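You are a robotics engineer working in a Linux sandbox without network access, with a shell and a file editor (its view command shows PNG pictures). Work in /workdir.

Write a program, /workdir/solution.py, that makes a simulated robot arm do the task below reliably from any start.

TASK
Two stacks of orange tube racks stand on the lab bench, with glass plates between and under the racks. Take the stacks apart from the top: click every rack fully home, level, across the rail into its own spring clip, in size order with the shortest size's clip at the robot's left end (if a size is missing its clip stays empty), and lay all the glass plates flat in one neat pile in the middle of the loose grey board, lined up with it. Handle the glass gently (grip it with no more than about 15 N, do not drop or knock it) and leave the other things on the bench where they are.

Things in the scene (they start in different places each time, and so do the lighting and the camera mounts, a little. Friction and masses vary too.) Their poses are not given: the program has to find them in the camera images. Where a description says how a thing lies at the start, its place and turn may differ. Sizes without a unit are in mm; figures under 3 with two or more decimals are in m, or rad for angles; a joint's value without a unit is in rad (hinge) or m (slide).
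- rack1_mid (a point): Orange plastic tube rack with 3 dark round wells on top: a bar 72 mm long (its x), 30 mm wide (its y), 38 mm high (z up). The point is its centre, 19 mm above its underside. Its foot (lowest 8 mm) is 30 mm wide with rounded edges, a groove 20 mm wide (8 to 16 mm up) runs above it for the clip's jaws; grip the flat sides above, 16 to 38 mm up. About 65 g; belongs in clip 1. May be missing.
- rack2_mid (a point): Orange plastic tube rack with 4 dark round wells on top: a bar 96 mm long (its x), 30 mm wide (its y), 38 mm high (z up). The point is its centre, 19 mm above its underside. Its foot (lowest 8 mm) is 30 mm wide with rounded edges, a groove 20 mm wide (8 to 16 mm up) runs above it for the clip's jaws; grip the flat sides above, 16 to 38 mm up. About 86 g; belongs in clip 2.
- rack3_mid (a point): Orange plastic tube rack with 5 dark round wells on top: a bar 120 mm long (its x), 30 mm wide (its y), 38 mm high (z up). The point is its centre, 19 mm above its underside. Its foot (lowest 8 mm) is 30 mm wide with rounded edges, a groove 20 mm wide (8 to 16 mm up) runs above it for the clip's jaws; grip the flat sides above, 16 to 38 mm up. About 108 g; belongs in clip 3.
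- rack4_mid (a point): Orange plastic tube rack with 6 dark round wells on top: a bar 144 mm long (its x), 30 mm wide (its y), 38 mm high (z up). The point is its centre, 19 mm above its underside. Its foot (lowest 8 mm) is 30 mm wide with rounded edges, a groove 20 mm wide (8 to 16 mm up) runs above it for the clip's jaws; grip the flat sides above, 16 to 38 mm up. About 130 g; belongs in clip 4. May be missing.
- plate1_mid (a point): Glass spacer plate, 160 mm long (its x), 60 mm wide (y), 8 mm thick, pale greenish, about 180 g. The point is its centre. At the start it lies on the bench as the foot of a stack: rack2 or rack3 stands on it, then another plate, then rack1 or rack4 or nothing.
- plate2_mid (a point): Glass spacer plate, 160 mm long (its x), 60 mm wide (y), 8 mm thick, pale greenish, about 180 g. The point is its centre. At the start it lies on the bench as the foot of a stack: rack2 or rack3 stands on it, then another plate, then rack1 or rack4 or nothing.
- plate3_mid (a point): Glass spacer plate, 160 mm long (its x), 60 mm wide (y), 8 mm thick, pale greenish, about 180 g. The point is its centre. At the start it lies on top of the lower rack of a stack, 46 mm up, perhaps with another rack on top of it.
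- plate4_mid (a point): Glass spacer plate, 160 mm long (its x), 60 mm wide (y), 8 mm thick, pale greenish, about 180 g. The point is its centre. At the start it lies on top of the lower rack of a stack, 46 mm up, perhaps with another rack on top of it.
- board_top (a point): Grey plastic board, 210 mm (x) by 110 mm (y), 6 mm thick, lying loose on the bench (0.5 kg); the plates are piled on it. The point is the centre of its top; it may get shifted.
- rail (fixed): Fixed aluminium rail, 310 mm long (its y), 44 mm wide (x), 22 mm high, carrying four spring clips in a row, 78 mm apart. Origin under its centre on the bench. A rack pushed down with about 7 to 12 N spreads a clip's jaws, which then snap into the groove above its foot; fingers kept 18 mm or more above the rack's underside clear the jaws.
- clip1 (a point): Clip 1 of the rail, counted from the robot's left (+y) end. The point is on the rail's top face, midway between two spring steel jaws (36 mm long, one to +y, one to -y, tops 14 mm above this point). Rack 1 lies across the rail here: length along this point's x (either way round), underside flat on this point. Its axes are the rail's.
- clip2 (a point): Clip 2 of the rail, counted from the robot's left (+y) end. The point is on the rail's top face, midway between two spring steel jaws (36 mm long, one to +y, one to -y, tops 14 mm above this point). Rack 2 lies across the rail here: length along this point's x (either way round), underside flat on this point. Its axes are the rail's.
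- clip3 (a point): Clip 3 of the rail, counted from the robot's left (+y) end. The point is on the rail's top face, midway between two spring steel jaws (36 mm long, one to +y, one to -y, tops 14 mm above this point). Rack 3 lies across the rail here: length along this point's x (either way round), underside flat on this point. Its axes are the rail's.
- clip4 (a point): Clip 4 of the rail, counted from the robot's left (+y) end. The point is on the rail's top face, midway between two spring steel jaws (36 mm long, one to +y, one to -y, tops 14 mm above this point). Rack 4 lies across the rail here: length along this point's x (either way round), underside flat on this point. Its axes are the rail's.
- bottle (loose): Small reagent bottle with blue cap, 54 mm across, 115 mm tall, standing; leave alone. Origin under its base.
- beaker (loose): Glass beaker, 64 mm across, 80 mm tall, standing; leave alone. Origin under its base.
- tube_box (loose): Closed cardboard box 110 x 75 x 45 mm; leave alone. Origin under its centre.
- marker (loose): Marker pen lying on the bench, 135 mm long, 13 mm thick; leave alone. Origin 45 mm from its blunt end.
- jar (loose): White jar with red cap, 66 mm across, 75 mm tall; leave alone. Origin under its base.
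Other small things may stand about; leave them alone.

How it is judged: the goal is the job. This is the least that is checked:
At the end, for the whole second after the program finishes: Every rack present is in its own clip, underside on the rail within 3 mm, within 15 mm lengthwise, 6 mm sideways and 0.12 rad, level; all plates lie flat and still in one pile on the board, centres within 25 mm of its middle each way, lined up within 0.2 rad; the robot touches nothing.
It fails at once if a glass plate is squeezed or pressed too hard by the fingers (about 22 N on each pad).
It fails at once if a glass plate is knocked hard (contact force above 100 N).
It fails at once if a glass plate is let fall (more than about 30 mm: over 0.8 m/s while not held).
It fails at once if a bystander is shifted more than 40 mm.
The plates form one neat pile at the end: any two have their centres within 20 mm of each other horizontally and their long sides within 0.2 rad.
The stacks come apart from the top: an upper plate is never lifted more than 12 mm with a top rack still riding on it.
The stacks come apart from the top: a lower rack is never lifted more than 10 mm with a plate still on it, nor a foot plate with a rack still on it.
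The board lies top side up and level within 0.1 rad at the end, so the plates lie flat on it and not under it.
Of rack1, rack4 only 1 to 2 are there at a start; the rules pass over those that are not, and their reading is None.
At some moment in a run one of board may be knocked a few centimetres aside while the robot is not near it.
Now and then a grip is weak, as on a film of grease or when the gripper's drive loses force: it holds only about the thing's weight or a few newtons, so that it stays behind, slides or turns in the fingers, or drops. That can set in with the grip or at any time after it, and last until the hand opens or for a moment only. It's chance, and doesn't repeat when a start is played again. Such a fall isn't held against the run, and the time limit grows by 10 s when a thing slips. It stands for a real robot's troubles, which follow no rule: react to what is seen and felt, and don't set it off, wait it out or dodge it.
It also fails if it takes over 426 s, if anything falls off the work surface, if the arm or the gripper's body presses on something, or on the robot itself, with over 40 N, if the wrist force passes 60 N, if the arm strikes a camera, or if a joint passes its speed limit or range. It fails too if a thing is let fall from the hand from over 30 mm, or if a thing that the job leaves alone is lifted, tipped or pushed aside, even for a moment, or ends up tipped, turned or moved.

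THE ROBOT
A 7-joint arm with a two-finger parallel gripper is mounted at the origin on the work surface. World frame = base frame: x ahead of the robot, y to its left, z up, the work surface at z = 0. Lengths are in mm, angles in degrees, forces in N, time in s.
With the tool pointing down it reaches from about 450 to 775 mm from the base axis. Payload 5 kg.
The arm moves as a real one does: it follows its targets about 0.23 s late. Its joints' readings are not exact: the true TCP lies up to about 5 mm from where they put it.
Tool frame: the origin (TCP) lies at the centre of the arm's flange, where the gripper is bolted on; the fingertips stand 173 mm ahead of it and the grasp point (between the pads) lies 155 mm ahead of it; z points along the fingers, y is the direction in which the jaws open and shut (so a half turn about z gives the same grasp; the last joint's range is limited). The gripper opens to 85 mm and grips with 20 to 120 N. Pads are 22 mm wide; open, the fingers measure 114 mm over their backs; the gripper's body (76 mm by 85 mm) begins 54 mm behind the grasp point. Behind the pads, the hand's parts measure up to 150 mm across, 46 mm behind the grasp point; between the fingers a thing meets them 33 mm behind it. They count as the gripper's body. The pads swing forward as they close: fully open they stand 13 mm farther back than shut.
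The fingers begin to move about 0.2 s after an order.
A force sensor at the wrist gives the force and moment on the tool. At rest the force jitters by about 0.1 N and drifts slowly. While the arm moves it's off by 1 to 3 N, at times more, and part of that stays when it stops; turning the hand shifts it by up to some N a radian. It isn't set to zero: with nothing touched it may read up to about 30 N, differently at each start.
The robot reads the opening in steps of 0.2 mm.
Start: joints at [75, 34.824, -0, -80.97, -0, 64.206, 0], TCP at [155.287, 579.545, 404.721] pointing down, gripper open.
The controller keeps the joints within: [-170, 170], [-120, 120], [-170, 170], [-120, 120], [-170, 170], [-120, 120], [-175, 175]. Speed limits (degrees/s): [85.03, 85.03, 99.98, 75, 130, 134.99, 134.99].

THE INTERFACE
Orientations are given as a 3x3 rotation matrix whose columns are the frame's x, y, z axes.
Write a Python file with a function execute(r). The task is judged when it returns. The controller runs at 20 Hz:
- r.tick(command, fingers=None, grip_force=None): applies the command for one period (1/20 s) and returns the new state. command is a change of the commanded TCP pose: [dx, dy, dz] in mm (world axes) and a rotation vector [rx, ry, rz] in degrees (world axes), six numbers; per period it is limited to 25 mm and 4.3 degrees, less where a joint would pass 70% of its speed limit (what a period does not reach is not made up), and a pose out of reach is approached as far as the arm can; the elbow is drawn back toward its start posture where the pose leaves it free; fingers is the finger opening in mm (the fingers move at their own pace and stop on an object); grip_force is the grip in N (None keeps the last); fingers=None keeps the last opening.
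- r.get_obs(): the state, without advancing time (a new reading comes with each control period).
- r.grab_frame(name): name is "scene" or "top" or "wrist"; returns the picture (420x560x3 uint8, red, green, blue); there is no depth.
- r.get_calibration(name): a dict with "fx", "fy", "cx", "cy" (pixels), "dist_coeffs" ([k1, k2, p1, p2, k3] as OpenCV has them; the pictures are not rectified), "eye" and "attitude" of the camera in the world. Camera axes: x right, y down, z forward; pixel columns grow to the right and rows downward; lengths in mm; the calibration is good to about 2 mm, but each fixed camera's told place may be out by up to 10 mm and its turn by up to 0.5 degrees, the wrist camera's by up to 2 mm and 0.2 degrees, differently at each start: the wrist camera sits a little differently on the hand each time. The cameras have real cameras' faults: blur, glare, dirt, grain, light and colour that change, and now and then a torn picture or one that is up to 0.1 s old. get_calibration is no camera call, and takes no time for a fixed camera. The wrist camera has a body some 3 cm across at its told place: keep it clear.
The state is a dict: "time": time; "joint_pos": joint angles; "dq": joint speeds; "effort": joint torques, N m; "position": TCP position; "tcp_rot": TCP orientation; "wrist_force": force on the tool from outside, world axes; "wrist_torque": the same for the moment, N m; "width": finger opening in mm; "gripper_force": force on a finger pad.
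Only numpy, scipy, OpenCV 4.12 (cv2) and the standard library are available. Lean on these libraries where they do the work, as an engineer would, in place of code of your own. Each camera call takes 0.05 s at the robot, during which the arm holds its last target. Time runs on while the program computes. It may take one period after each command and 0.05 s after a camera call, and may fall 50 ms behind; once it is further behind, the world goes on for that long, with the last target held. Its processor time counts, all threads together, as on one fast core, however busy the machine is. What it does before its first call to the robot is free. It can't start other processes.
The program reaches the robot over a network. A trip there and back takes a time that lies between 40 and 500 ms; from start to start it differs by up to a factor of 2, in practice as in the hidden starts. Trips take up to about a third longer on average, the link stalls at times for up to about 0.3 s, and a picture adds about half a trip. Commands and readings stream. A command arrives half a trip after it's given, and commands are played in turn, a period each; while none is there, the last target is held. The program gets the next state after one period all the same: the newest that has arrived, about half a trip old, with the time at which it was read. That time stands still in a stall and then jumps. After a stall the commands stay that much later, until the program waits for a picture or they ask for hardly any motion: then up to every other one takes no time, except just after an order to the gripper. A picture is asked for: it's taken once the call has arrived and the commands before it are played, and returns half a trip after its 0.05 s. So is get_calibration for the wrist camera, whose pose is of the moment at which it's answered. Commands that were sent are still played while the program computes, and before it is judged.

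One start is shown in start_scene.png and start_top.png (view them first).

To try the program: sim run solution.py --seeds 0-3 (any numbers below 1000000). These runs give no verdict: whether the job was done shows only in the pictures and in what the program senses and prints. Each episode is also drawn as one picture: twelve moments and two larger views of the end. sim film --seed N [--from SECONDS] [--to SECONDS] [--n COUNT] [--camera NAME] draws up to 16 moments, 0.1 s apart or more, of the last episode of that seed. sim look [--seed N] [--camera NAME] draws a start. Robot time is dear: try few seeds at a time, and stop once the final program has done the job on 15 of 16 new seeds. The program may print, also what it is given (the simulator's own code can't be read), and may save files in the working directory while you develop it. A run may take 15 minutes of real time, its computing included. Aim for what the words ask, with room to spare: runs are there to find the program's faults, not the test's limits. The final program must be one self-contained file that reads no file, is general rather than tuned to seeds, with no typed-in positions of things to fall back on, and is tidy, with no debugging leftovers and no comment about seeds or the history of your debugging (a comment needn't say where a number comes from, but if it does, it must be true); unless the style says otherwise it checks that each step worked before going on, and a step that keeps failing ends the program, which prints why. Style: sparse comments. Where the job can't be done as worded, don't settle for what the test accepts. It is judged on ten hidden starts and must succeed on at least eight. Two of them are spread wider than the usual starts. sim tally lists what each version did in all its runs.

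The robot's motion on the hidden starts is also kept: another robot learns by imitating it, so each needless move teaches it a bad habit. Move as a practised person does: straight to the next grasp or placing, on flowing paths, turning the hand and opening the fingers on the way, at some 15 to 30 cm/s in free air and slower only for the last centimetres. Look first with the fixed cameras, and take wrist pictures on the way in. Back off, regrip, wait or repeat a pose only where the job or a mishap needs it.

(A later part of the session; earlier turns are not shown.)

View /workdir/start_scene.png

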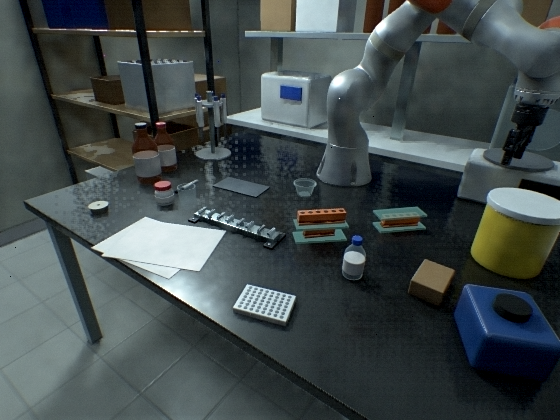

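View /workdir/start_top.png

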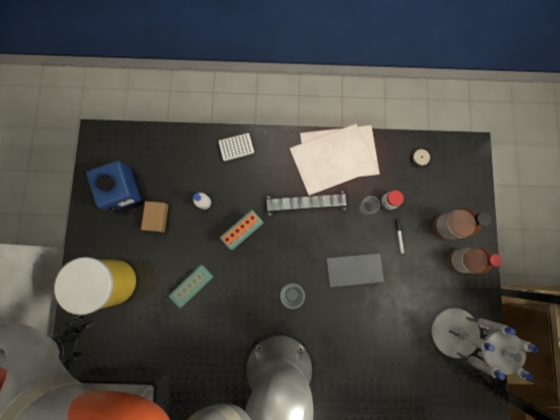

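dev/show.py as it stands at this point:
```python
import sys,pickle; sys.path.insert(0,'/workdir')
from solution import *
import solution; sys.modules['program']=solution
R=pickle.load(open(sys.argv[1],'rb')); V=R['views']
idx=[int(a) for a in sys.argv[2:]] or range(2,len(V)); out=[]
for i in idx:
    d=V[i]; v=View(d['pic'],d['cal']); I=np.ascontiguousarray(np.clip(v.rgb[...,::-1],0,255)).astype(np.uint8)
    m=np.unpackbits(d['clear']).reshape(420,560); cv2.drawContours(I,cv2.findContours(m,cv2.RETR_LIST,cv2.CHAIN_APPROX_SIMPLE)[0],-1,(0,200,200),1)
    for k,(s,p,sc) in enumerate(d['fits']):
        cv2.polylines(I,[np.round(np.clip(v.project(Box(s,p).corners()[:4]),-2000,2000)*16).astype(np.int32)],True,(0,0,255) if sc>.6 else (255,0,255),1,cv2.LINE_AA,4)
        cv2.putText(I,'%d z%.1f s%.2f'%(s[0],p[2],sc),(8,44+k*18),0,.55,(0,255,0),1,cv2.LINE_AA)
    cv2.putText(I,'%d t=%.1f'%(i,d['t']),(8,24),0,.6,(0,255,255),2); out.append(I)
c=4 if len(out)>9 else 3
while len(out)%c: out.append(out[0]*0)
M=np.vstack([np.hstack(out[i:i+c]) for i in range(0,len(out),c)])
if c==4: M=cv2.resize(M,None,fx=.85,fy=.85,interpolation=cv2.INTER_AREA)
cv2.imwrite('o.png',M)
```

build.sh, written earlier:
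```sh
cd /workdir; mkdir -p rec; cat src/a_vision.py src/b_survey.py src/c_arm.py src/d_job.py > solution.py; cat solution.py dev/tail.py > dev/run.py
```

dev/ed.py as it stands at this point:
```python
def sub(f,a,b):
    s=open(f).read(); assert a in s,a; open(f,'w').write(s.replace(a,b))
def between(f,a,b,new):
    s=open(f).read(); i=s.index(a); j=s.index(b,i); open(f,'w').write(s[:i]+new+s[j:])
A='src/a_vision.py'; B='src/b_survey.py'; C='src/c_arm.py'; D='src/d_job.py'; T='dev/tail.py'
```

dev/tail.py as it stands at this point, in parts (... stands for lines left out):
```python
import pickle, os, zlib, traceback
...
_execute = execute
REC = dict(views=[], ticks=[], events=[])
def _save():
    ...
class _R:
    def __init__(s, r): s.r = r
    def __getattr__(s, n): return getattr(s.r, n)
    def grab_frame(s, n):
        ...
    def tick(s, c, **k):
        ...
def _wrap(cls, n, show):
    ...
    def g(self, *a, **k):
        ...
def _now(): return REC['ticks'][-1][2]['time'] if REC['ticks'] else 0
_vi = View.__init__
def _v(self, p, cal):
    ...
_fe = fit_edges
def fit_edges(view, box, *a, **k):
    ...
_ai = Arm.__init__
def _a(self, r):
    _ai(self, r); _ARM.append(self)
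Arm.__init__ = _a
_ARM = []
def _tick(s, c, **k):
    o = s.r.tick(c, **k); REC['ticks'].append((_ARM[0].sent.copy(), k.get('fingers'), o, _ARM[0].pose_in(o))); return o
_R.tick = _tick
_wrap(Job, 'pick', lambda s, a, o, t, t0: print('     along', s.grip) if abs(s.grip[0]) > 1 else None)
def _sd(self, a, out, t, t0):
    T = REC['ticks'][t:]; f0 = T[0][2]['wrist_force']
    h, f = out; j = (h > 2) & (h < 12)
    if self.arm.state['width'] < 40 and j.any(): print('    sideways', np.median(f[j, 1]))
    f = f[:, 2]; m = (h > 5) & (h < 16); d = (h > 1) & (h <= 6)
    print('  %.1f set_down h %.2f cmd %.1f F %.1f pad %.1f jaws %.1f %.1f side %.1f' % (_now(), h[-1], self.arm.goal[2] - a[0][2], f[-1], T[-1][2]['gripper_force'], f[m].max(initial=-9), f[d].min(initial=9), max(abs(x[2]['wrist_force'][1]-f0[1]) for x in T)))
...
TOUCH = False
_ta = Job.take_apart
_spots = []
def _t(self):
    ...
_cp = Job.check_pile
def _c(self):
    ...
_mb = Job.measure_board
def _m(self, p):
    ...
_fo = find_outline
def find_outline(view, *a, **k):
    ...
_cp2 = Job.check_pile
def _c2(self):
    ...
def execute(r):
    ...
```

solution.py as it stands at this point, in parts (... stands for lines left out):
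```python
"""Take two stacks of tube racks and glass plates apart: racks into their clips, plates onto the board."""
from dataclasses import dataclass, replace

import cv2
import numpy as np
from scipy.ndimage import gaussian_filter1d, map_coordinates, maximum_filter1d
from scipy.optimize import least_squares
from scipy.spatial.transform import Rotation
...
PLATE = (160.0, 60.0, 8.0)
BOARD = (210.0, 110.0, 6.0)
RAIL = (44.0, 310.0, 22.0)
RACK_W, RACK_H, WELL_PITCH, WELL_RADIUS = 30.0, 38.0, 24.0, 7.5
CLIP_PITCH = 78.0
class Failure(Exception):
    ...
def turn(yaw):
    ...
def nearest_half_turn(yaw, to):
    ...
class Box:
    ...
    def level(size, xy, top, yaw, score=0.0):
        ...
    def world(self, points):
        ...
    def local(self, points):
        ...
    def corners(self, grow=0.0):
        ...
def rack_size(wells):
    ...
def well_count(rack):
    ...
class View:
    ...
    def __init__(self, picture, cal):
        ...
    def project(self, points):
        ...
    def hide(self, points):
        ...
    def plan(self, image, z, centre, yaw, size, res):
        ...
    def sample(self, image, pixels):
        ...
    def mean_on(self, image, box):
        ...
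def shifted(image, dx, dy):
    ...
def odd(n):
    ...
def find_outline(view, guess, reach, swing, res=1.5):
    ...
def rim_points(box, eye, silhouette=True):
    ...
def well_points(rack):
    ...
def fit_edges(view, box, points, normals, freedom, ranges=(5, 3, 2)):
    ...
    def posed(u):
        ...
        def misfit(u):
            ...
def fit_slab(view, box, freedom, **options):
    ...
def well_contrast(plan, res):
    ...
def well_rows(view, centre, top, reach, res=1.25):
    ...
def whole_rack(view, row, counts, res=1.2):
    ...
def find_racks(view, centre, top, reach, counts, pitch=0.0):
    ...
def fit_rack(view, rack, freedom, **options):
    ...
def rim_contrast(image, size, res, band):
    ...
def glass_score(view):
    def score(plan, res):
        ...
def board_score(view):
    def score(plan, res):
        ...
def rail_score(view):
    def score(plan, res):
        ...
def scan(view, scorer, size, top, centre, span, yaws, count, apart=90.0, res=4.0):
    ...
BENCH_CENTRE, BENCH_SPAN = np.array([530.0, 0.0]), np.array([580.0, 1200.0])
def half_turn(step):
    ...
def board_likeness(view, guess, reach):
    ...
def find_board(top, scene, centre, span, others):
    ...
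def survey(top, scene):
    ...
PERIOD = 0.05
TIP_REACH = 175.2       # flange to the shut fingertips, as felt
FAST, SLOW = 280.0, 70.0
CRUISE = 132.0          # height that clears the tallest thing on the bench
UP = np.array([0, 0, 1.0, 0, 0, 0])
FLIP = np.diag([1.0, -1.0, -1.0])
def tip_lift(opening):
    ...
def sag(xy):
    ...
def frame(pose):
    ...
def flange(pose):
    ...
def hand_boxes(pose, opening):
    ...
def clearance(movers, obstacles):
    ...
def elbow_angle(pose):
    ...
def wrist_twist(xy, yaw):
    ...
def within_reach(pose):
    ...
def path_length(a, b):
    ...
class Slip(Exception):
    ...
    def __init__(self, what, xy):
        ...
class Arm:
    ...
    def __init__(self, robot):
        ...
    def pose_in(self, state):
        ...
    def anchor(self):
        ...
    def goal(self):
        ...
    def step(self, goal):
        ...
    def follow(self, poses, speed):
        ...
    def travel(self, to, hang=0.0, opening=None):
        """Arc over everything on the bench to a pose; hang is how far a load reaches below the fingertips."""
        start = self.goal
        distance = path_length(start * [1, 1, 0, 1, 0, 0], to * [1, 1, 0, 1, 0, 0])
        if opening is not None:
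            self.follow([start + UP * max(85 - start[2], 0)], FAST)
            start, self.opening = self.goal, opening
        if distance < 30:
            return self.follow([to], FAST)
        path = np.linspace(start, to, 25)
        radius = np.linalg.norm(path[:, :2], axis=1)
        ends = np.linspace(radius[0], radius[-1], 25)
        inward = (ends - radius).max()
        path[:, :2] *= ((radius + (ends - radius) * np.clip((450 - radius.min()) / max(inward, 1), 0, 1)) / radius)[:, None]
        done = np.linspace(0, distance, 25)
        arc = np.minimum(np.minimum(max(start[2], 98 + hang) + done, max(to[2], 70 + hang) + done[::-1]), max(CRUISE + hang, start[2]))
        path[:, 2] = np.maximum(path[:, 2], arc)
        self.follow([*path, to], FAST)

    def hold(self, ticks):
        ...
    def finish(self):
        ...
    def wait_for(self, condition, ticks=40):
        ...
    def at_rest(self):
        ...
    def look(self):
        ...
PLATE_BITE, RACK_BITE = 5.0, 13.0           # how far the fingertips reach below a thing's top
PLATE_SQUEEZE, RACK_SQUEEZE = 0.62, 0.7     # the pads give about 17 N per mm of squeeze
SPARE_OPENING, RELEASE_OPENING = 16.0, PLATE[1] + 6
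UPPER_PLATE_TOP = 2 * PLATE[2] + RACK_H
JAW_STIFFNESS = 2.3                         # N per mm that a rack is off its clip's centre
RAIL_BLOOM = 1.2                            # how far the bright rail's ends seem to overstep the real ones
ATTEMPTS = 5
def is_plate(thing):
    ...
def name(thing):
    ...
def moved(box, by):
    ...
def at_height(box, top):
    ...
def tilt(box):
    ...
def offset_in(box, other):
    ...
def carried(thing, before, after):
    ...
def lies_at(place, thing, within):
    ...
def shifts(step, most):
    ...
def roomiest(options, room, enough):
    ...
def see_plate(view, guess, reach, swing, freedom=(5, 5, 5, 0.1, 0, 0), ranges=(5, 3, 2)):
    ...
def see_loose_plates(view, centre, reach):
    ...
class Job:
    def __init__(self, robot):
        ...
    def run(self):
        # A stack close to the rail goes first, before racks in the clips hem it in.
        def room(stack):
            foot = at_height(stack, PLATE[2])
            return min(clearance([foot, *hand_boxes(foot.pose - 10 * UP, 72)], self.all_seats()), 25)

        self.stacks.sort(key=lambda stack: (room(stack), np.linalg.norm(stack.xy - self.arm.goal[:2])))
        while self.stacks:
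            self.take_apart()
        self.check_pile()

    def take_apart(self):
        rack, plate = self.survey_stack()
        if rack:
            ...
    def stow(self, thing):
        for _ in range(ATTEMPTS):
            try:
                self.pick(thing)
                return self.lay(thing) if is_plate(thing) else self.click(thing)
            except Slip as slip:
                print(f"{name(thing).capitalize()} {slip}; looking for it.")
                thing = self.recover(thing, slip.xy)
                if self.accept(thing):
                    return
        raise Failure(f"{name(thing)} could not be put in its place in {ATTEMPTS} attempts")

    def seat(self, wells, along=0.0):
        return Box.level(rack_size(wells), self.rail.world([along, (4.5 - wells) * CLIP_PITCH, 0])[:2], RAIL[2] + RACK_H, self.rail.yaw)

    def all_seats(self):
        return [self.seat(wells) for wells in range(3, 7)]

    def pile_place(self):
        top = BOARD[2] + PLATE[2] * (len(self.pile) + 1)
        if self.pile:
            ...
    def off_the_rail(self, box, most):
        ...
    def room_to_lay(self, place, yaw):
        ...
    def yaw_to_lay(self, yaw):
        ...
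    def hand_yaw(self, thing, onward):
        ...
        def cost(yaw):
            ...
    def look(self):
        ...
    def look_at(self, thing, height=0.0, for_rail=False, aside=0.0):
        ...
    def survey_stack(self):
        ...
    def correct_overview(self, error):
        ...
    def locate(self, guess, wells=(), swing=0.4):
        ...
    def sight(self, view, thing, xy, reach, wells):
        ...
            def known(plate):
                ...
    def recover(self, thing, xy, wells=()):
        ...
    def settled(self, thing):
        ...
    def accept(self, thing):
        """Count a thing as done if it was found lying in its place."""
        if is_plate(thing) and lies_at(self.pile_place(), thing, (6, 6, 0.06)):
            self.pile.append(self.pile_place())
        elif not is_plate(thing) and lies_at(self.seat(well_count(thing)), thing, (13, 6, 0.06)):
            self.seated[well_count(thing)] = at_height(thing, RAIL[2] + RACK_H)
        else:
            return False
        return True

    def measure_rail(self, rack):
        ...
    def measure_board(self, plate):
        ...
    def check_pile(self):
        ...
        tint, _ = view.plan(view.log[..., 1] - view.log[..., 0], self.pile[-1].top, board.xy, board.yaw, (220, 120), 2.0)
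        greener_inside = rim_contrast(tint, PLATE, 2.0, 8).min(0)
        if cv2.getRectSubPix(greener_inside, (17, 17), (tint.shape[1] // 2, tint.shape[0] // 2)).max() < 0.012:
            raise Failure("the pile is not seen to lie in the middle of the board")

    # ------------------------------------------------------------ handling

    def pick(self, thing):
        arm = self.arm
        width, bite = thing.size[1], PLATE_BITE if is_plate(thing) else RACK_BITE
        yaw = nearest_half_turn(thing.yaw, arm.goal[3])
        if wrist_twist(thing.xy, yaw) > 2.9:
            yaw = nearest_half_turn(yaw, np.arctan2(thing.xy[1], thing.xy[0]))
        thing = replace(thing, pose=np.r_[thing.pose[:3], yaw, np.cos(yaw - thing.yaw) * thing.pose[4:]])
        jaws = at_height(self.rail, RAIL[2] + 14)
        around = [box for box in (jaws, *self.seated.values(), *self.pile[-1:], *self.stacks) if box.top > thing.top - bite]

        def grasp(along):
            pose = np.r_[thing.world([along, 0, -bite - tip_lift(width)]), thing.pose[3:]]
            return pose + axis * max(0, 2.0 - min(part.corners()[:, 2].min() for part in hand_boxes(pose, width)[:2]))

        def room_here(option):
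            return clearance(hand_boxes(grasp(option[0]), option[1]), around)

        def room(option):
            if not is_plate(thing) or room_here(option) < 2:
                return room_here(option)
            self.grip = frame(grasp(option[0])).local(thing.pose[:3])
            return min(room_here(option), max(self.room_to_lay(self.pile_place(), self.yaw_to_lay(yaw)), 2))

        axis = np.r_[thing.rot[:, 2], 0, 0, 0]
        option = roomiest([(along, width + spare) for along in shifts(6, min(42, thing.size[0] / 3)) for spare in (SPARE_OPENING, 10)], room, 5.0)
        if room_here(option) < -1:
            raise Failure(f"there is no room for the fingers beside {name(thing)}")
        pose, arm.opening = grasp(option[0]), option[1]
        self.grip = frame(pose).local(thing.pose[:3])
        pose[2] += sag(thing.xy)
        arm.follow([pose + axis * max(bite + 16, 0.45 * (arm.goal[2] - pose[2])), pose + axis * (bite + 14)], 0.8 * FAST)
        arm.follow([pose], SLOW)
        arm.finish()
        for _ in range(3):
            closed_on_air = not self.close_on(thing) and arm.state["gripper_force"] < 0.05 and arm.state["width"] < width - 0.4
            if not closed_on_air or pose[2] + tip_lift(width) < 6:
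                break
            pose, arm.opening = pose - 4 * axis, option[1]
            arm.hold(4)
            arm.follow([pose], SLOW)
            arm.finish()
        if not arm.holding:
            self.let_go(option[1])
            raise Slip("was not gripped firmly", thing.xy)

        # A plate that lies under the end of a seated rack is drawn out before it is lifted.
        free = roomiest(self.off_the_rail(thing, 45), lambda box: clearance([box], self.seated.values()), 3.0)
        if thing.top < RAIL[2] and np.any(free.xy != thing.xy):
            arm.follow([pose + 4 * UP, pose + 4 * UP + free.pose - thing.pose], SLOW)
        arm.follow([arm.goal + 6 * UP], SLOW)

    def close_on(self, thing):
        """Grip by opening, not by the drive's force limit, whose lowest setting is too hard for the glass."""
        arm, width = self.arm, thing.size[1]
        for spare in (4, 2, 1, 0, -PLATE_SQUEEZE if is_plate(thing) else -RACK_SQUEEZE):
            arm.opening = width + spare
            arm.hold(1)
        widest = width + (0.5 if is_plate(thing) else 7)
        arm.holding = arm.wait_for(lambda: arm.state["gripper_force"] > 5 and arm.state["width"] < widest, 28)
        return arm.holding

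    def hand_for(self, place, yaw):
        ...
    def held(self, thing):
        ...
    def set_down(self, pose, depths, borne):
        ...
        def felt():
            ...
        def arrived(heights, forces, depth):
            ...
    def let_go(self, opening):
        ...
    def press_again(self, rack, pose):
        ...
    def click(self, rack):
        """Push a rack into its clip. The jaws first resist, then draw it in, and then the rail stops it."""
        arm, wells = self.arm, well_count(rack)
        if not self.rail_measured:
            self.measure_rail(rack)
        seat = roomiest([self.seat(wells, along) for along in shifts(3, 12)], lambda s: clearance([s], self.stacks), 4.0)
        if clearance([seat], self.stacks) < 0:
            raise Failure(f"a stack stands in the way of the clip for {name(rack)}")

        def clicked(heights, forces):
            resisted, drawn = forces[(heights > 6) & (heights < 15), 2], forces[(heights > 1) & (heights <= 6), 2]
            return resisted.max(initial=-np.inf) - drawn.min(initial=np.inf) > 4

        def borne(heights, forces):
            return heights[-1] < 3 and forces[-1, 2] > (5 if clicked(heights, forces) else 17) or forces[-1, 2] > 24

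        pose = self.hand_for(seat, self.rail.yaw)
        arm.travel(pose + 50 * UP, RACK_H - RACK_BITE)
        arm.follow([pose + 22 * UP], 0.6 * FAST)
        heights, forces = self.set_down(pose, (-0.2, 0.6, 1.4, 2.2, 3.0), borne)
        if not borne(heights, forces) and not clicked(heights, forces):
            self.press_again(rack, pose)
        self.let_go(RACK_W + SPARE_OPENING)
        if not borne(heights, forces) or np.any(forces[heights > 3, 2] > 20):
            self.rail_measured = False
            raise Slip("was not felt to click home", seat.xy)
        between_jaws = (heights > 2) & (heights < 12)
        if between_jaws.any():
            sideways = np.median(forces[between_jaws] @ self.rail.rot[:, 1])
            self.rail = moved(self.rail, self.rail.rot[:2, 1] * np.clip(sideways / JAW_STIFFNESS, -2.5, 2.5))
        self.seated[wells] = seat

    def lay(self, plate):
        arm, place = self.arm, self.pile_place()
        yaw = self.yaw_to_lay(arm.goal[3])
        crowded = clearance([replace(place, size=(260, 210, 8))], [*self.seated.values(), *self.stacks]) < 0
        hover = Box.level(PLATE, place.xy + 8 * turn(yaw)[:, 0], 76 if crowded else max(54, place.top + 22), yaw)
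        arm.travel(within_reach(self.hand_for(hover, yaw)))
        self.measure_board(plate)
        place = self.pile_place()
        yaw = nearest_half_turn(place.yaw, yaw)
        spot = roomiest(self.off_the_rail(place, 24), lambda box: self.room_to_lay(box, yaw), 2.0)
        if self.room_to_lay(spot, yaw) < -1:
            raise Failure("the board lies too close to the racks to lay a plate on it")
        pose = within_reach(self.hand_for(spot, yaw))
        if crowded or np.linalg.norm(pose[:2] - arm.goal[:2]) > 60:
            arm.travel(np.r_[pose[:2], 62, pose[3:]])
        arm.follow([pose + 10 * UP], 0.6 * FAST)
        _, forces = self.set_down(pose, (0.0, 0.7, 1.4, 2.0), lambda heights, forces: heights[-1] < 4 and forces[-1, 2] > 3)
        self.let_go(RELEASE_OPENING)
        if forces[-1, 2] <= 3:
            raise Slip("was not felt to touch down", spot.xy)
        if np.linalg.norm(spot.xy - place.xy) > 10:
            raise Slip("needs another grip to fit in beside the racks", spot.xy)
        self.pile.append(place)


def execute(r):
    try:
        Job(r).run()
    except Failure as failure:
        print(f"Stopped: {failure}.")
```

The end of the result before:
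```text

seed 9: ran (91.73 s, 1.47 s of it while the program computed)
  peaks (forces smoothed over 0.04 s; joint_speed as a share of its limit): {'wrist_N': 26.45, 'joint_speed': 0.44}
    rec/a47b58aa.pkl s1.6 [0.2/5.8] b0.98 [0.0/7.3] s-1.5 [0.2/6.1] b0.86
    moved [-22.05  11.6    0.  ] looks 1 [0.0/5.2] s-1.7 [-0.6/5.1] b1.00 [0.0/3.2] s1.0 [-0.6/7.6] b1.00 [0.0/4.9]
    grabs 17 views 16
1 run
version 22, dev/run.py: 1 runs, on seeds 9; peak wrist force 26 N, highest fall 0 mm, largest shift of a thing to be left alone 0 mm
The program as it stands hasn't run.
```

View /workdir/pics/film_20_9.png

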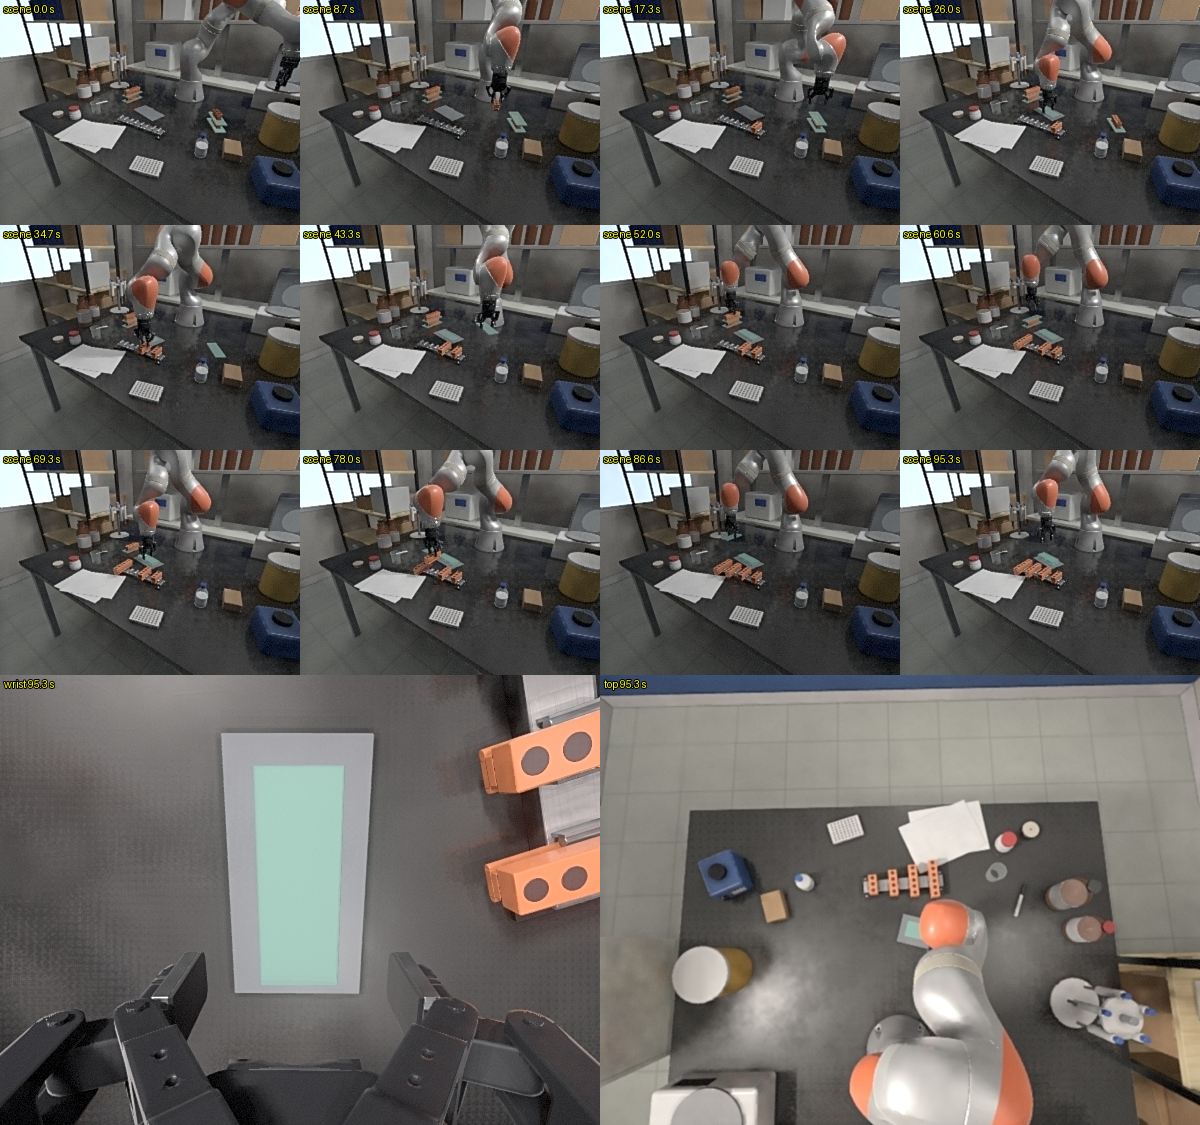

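```bash
cd /workdir && sim run dev/run.py --seeds 8 | tee /tmp/log | cut -c1-170; sim tally | tail -2; ls -t pics | head -1; cp pics/$(ls -t pics | head -1) o2.png
```

View /workdir/o2.png

```text
seed 8: ran (101.04 s, 1.54 s of it while the program computed)
  peaks (forces smoothed over 0.04 s; joint_speed as a share of its limit): {'wrist_N': 17.88, 'joint_speed': 0.54}
  printed:
    rec/f9d6c5a6.pkl
    8.9 grip rack 4 [443.39 -88.46  92.     1.22   0.     0.  ] w 29.6 pad 14.8 dF [-1.77 -0.3  10.51] bias 0.6
        sideways 1.8152034925900353
      14.3 set_down h 0.52 cmd 0.2 F 7.8 pad 15.8 jaws 6.2 -2.9 side 2.0
    20.3 grip a plate [441.22 -89.8   54.     1.17   0.     0.  ] w 59.7 pad 10.6 dF [-1.46  0.35 11.7 ] bias 1.7
       board 0.9772727272727273
      25.7 set_down h 0.59 cmd 0.0 F 9.1 pad 11.5 jaws -0.1 -0.8 side 1.2
    32.5 grip rack 2 [438.69 -94.79  46.     1.2   -0.    -0.  ] w 29.8 pad 12.5 dF [-3.2  -0.76 13.89] bias 1.7
        sideways 1.351706536340034
      36.2 set_down h 0.67 cmd 0.2 F 6.3 pad 15.6 jaws 6.2 -3.2 side 2.2
    41.8 grip a plate [438.37 -90.96   8.     1.2    0.     0.  ] w 59.7 pad 9.7 dF [-2.77  0.92 13.04] bias 2.0
       board 1.0
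    moved [16.68 -6.84 -0.  ] looks 1
      47.4 set_down h 0.56 cmd 0.0 F 13.0 pad 11.8 jaws -0.1 -0.5 side 1.7
    54.8 grip rack 1 [ 336.61 -391.36   92.      1.18   -0.     -0.  ] w 29.6 pad 14.9 dF [-1.08  2.09  6.41] bias 3.1
        sideways 0.48663183643376695
      59.3 set_down h 0.61 cmd 0.2 F 5.8 pad 15.5 jaws 7.0 -2.5 side 2.6
    65.9 grip a plate [ 337.57 -388.01   54.      1.15    0.      0.  ] w 59.7 pad 10.9 dF [-0.9   1.66  8.23] bias 3.4
       board 0.9545454545454546
      72.4 set_down h 0.52 cmd 0.0 F 4.7 pad 11.3 jaws 0.2 -0.2 side 0.9
    79.8 grip rack 3 [ 337.74 -385.54   46.      1.13   -0.     -0.  ] w 29.8 pad 8.3 dF [-1.25  0.67 10.93] bias 3.4
        sideways -2.0211362522837817
      84.0 set_down h 0.70 cmd 0.2 F 5.2 pad 15.5 jaws 6.3 -3.3 side 1.8
    90.3 grip a plate [ 337.71 -386.81    8.      1.16    0.      0.  ] w 59.7 pad 9.7 dF [-1.25  2.24  9.78] bias 3.7
       board 1.0
      97.0 set_down h 0.59 cmd 0.0 F 3.5 pad 11.2 jaws 0.2 -0.3 side 0.5
    grabs 18 views 16
seed 8 drawn, picture: /workdir/pics/film_51_8.png
1 run
version 22, dev/run.py: 2 runs, on seeds 8-9; peak wrist force 26 N, highest fall 0 mm, largest shift of a thing to be left alone 0 mm
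The program as it stands hasn't run.
film_51_8.png
```

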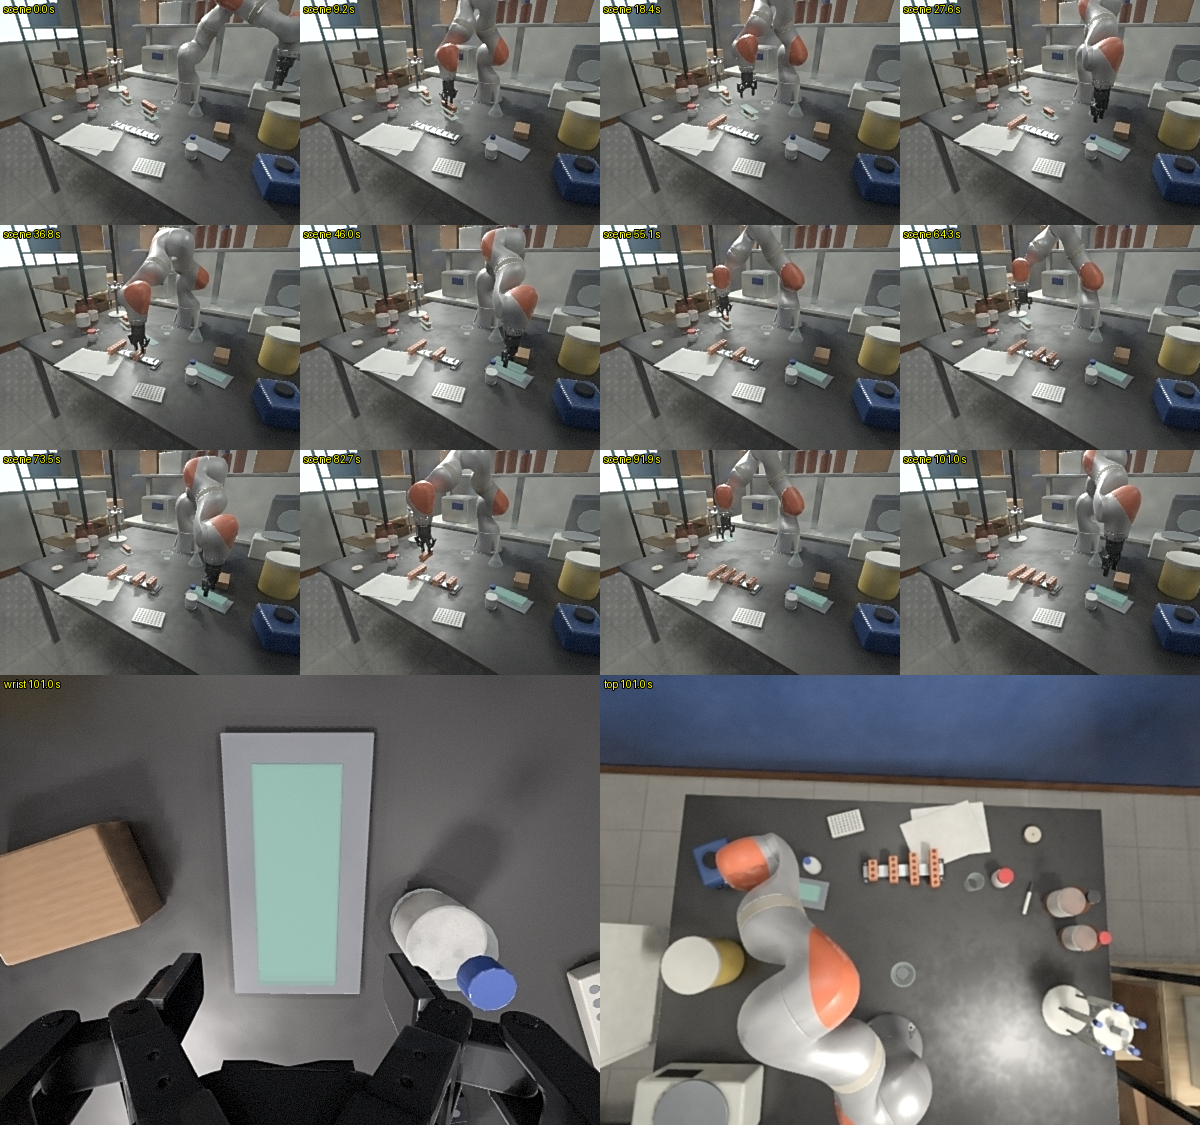

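```bash
cd /workdir && cat > dev/t9.py <<'E'
import sys,pickle,glob,os; sys.path.insert(0,'/workdir')
from solution import *
import solution; sys.modules['program']=solution
np.set_printoptions(precision=0,suppress=True,linewidth=160)
def outside(b,p):
    q=np.abs(b.local(p)[:,:2])-np.array(b.size[:2])/2
    return np.linalg.norm(q.clip(0),axis=1)
for f in sorted(glob.glob('rec/*.pkl'),key=os.path.getmtime)[-11:]:
    R=pickle.load(open(f,'rb')); T=R['ticks']; spots={'board':[],'stack':[],'rail':[]}
    for v in R['views']:
        for s,p,sc in v['fits']:
            if sc>.5 and s==BOARD: spots['board'].append(Box(s,p))
            if sc>.5 and s==PLATE: spots['stack'].append(Box(s,p))
            if sc>.5 and s[0]==44: spots['rail'].append(Box((144,310,22),p))
    worst={}
    for i,(sent,op,o,pose) in enumerate(T):
        w=min(o['width'],85); parts=hand_boxes(pose,w)
        if o['gripper_force']>3:
            h=frame(pose)
            parts.append(Box(PLATE,np.r_[h.world([0,0,5+tip_lift(60)]),pose[3:]]) if w>50 else Box(rack_size(6),np.r_[h.world([0,0,14]),pose[3:]]))
        P=np.vstack([b.corners() for b in parts])
        for H in (118,85):
            p=P[P[:,2]<H]
            if not len(p): continue
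            D={k:np.min([outside(b,p) for b in v],axis=0) for k,v in spots.items()}
            d=np.min(list(D.values()),axis=0); k=min(D,key=lambda k:min(np.linalg.norm(b.xy-pose[:2]) for b in spots[k]))
            if d.max()>worst.get((k,H),(0,))[0]: worst[k,H]=(d.max(),o['time'],p[d.argmax(),2])
    print(f[4:8],'  '.join('%s<%d: %2.0f(t%2.0f z%3.0f)'%(*k,*worst[k]) for k in sorted(worst)))
E
python dev/t9.py; python dev/show.py rec/f9d6c5a6.pkl 5 8 15
```

```text
1421 board<85: 49(t12 z 50)  board<118: 98(t10 z113)  rail<85: 12(t67 z 80)  rail<118: 44(t67 z114)  stack<85: 41(t32 z 55)  stack<118: 41(t32 z 55)
20dd board<85: 11(t47 z 67)  board<118: 21(t23 z116)  rail<85:  9(t16 z 83)  rail<118: 28(t34 z114)  stack<85: 41(t76 z 82)  stack<118: 41(t75 z105)
2117 board<85: 16(t45 z 80)  board<118: 34(t88 z114)  rail<85:  9(t57 z 83)  rail<118: 21(t57 z114)  stack<85: 41(t83 z 55)  stack<118: 66(t39 z116)
527d board<85: 11(t23 z 83)  board<118: 33(t39 z117)  rail<85: 12(t30 z 85)  rail<118: 35(t30 z113)  stack<85: 41(t36 z 54)  stack<118: 41(t59 z101)
87c1 board<85: 11(t15 z 84)  board<118: 27(t71 z118)  rail<85: 11(t47 z 84)  rail<118: 31(t63 z117)  stack<85: 41(t31 z 54)  stack<118: 41(t31 z 54)
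a14f board<85: 27(t23 z 82)  board<118: 36(t23 z 94)  rail<85: 11(t57 z 83)  rail<118: 34(t33 z117)  stack<85: 41(t38 z 83)  stack<118: 41(t38 z103)
d4c0 board<85: 11(t29 z 61)  board<118: 39(t93 z118)  rail<85: 10(t63 z 83)  rail<118: 20(t63 z111)  stack<85: 41(t44 z 79)  stack<118: 41(t43 z112)
97b2 board<85: 11(t89 z 85)  board<118: 38(t64 z116)  rail<85: 11(t33 z 83)  rail<118: 35(t33 z113)  stack<85: 41(t39 z 54)  stack<118: 41(t19 z117)
d776 board<85: 11(t37 z 68)  board<118: 15(t38 z111)  rail<85:  7(t70 z 79)  rail<118: 21(t46 z112)  stack<85: 41(t76 z 83)  stack<118: 41(t76 z118)
a47b board<85: 11(t25 z 83)  board<118: 32(t43 z115)  rail<85: 15(t54 z 84)  rail<118: 40(t54 z111)  stack<85: 41(t82 z 78)  stack<118: 41(t82 z109)
f9d6 board<85: 11(t27 z 65)  board<118: 23(t23 z116)  rail<85: 11(t83 z 83)  rail<118: 34(t35 z113)  stack<85: 41(t90 z 54)  stack<118: 41(t90 z 54)
```

```bash
cd /workdir && python - <<'E'
exec(open('dev/ed.py').read())
sub(C,"max(start[2], 98 + hang) + done, max(to[2], 70 + hang)","max(start[2], 112 + hang) + done, max(to[2], 100 + hang)")
sub(D,"np.clip(sideways / JAW_STIFFNESS, -2.5, 2.5)","np.clip(0.65 * sideways / JAW_STIFFNESS, -2.5, 2.5)")
E
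sh dev/build.sh; sim run solution.py --seeds 217-220 2>&1 | grep -v drawn; sim tally | tail -1
```

```text
seed 217: ran (87.76 s, 1.46 s of it while the program computed)
  peaks (forces smoothed over 0.04 s; joint_speed as a share of its limit): {'wrist_N': 27.72, 'joint_speed': 0.48}
seed 218: ran (94.22 s, 1.68 s of it while the program computed)
  peaks (forces smoothed over 0.04 s; joint_speed as a share of its limit): {'wrist_N': 18.4, 'joint_speed': 0.51}
seed 219: ran (93.42 s, 1.53 s of it while the program computed)
  peaks (forces smoothed over 0.04 s; joint_speed as a share of its limit): {'wrist_N': 29.13, 'joint_speed': 0.44}
seed 220: ran (12.78 s, 0.8 s of it while the program computed)
  peaks (forces smoothed over 0.04 s; joint_speed as a share of its limit): {'wrist_N': 9.92, 'joint_speed': 0.49}
  printed:
    Stopped: a stack stands in the way of the clip for rack 4.
4 run
version 23, solution.py as it stands: 4 runs, on seeds 217-220; peak wrist force 29 N, highest fall 0 mm, largest shift of a thing to be left alone 0 mm
```

```bash
cd /workdir && cp pics/film_*_220.png o2.png; sim look --seed 220 --camera top
```

View /workdir/o2.png

```text
picture: /workdir/pics/look_260.png
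```

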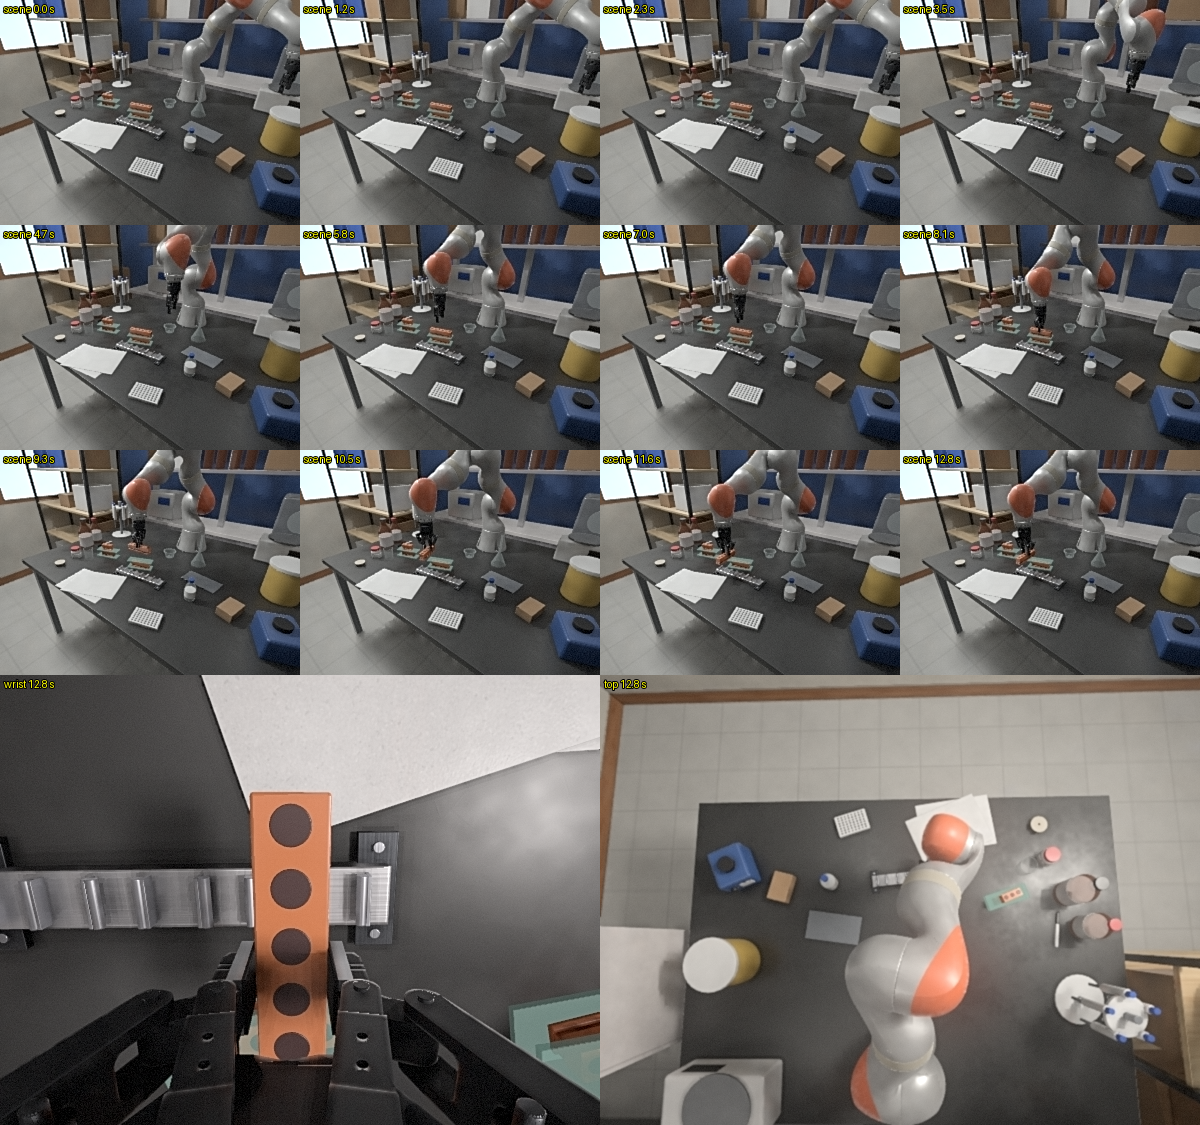

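```bash
cd /workdir && python - <<'E'
exec(open('dev/ed.py').read())
sub(A,"from dataclasses import","from contextlib import suppress\nfrom dataclasses import")
sub(D,"""        self.check_pile()

""","""        self.check_pile()
        for wells in list(self.seated):
            self.centre(wells)

""")
sub(D,"""                self.pick(thing)
""","""                self.grasp(thing)
                self.lift(thing)
""")
sub(D,"""    def all_seats(self):""","""    def free_seat(self, wells, gap=8.0):
        \"\"\"The seat, moved lengthwise as little as keeps the rack clear of the stacks and the pile.\"\"\"
        seats = [self.seat(wells, along) for along in shifts(3, (wells / 2 - 1) * WELL_PITCH)]
        return roomiest(seats, lambda seat: clearance([seat], self.stacks + self.pile), gap)

    def all_seats(self):""")
sub(D,"thing, (13, 6, 0.06))","thing, (thing.size[0] / 3, 6, 0.06))")
sub(D,"    def pick(self, thing):","    def grasp(self, thing):")
s=open(D).read()
s=s.replace("def grasp(along):","def hand_at(along):").replace("grasp(option[0])","hand_at(option[0])")
open(D,'w').write(s)
sub(D,"""        option = roomiest([(along, width + spare) for along in shifts(6, min(42, thing.size[0] / 3)) for spare in (SPARE_OPENING, 10)], room, 5.0)
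""","""        # A rack is held by the part that will stand over its clip.
        best = 0.0 if is_plate(thing) else -self.rail.local(self.free_seat(well_count(thing)).pose[:3])[0]
        places = sorted(shifts(6, min(42, thing.size[0] / 3)), key=lambda along: abs(along - best))
        option = roomiest([(along, width + spare) for along in places for spare in (SPARE_OPENING, 10)], room, 5.0)
""")
between(D,"        # A plate that lies under the end of a seated rack","    def close_on",'''    def lift(self, thing):
        """A plate that lies under the end of a seated rack is drawn out first."""
        arm = self.arm
        free = roomiest(self.off_the_rail(thing, 45), lambda box: clearance([box], self.seated.values()), 3.0)
        if thing.top < RAIL[2] and np.any(free.xy != thing.xy):
            arm.follow([arm.goal + 4 * UP, arm.goal + 4 * UP + free.pose - thing.pose], SLOW)
        arm.follow([arm.goal + 6 * UP], SLOW)

''')
sub(D,"""        seat = roomiest([self.seat(wells, along) for along in shifts(3, 12)], lambda s: clearance([s], self.stacks), 4.0)
        if clearance([seat], self.stacks) < 0:
            raise Failure(f"a stack stands in the way of the clip for {name(rack)}")
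""","""        seat = self.free_seat(wells)
        if clearance([seat], self.stacks + self.pile) < 0:
            raise Failure(f"glass lies in the way of the clip for {name(rack)}")
""")
sub(D,"""    def lay(self, plate):""",'''    def centre(self, wells):
        """If a rack had to be clicked in off centre, slide it along in its clip."""
        arm, seat, seen = self.arm, self.free_seat(wells, 3.0), self.seated.pop(wells)
        if not lies_at(self.seat(wells), seat, (13, 1, 1)):
            raise Failure(f"the pile keeps {name(seat)} from the middle of its clip")
        for _ in range(ATTEMPTS):
            rack = moved(seat, seat.rot[:2, 0] * offset_in(seat, seen)[0])
            if np.linalg.norm(rack.xy - seat.xy) < 7:
                self.seated[wells] = rack
                return
            arm.travel(rack.pose + 40 * UP, opening=RACK_W + SPARE_OPENING)
            with suppress(Slip):
                self.grasp(rack)
                arm.follow([arm.goal + seat.pose - rack.pose], 0.6 * SLOW)
                arm.finish()
            self.let_go(RACK_W + SPARE_OPENING)
            seen = self.locate(seat, [wells])
        raise Failure(f"{name(seat)} would not slide to the middle of its clip")

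    def lay(self, plate):''')
s=open('dev/tail.py').read()
s=s.replace("_wrap(Job, 'pick',","_wrap(Job, 'grasp',")
s=s.replace("def execute(r):","""def _ce(self, a, out, t, t0):
    T = REC['ticks'][t:]
    if T: print('centre', a, offset_in(self.seat(a[0]), self.seated[a[0]]), np.array([x[2]['wrist_force'] - T[0][2]['wrist_force'] for x in T if x[2]['gripper_force'] > 1])[::3].round(1).tolist())
_wrap(Job, 'centre', _ce)
def execute(r):""")
open('dev/tail.py','w').write(s)
E
sh dev/build.sh; grep -n "def lift" -B6 -A12 solution.py; sim run dev/run.py --seeds 220 | cut -c1-400; cp pics/$(ls -t pics | head -1) o2.png; sim tally | tail -2
```

View /workdir/o2.png

```text
939-            arm.follow([pose], SLOW)
940-            arm.finish()
941-        if not arm.holding:
942-            self.let_go(option[1])
943-            raise Slip("was not gripped firmly", thing.xy)
944-
945:    def lift(self, thing):
946-        """A plate that lies under the end of a seated rack is drawn out first."""
947-        arm = self.arm
948-        free = roomiest(self.off_the_rail(thing, 45), lambda box: clearance([box], self.seated.values()), 3.0)
949-        if thing.top < RAIL[2] and np.any(free.xy != thing.xy):
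950-            arm.follow([arm.goal + 4 * UP, arm.goal + 4 * UP + free.pose - thing.pose], SLOW)
951-        arm.follow([arm.goal + 6 * UP], SLOW)
952-
953-    def close_on(self, thing):
954-        """Grip by opening, not by the drive's force limit, whose lowest setting is too hard for the glass."""
955-        arm, width = self.arm, thing.size[1]
956-        for spare in (4, 2, 1, 0, -PLATE_SQUEEZE if is_plate(thing) else -RACK_SQUEEZE):
957-            arm.opening = width + spare
seed 220: ran (103.57 s, 1.97 s of it while the program computed)
  peaks (forces smoothed over 0.04 s; joint_speed as a share of its limit): {'wrist_N': 21.5, 'joint_speed': 0.5}
  printed:
    rec/a286da66.pkl
    8.1 grip rack 4 [ 520.25 -110.57   92.      1.85   -0.     -0.  ] w 29.6 pad 13.9 dF [-1.27  0.5   8.52] bias 1.2
         along [24.    0.   13.53]
        sideways 0.5912914964184193
      13.4 set_down h 0.50 cmd 0.2 F 6.2 pad 15.6 jaws 6.2 -2.9 side 1.3
    18.4 grip a plate [ 525.16 -112.98   54.     -1.19   -0.     -0.  ] w 59.7 pad 8.6 dF [-1.86  0.95 10.65] bias 1.3
       board 1.0
      23.5 set_down h 0.18 cmd 0.0 F 3.2 pad 11.4 jaws -0.3 -0.6 side 0.6
    29.0 grip rack 3 [ 525.67 -111.33   46.     -1.28    0.      0.  ] w 29.8 pad 12.3 dF [-2.4   2.03 10.51] bias 1.3
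        sideways 0.31167821247773553
      33.3 set_down h 0.31 cmd 0.2 F 5.0 pad 15.5 jaws 7.2 -2.5 side 1.4
    38.7 grip a plate [ 526.71 -114.66    8.     -1.18   -0.     -0.  ] w 59.7 pad 11.3 dF [-3.32  0.68 13.95] bias 1.4
         along [-36.    -0.    10.22]
       board 1.0
    moved [  7.87 -32.44   0.  ] looks 1
      43.9 set_down h 0.22 cmd 0.0 F 6.3 pad 11.9 jaws -0.1 -0.0 side 0.9
    50.1 grip rack 1 [ 539.31 -409.27   92.     -1.16    0.      0.  ] w 29.6 pad 12.1 dF [-0.81  1.7   5.81] bias 2.1
        sideways 2.183757957559675
      56.5 set_down h 0.08 cmd -0.6 F 6.7 pad 15.7 jaws 7.3 -2.6 side 3.9
    62.4 grip a plate [ 537.71 -404.05   54.     -1.25   -0.     -0.  ] w 59.7 pad 9.9 dF [-1.67  1.55  7.46] bias 3.2
       board 1.0
      68.3 set_down h 0.10 cmd 0.0 F 3.1 pad 11.5 jaws -0.2 -0.2 side 0.6
    74.7 grip rack 2 [ 540.19 -404.64   46.     -1.17    0.      0.  ] w 29.6 pad 14.7 dF [ 0.28 -0.28  4.63] bias 3.2
        sideways -0.7079070188257512
      81.0 set_down h 0.14 cmd -0.6 F 6.6 pad 15.6 jaws 7.1 -2.5 side 1.8
    86.9 grip a plate [ 540.73 -408.31    8.     -1.26   -0.     -0.  ] w 59.7 pad 8.6 dF [-1.95  1.58  9.04] bias 2.3
       board 1.0
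      93.0 set_down h 0.13 cmd 0.0 F 4.0 pad 11.6 jaws -0.4 -0.9 side 0.5
    99.0 grip rack 4 [ 660.96 -155.3    60.      0.11    0.      0.  ] w 29.8 pad 8.0 dF [ 0.06 -0.78  7.56] bias 2.3
    centre (6,) [1.05 0.   0.  ] [[-0.3, -1.6, 7.1], [-1.5, -1.0, 6.2], [-1.6, -1.0, 6.7], [-1.6, -0.9, 7.0], [-0.2, -0.8, 6.7], [1.4, -1.2, 5.9], [1.1, -1.2, 4.7], [1.4, -0.7, 4.7], [0.9, -1.5, 4.2], [0.5, -1.0, 4.1], [1.0, -1.2, 4.8]]
    grabs 17 views 17
seed 220 drawn, picture: /workdir/pics/film_56_220.png
1 run
version 24, dev/run.py: 1 runs, on seeds 220; peak wrist force 22 N, highest fall 0 mm, largest shift of a thing to be left alone 0 mm
The program as it stands hasn't run.
```

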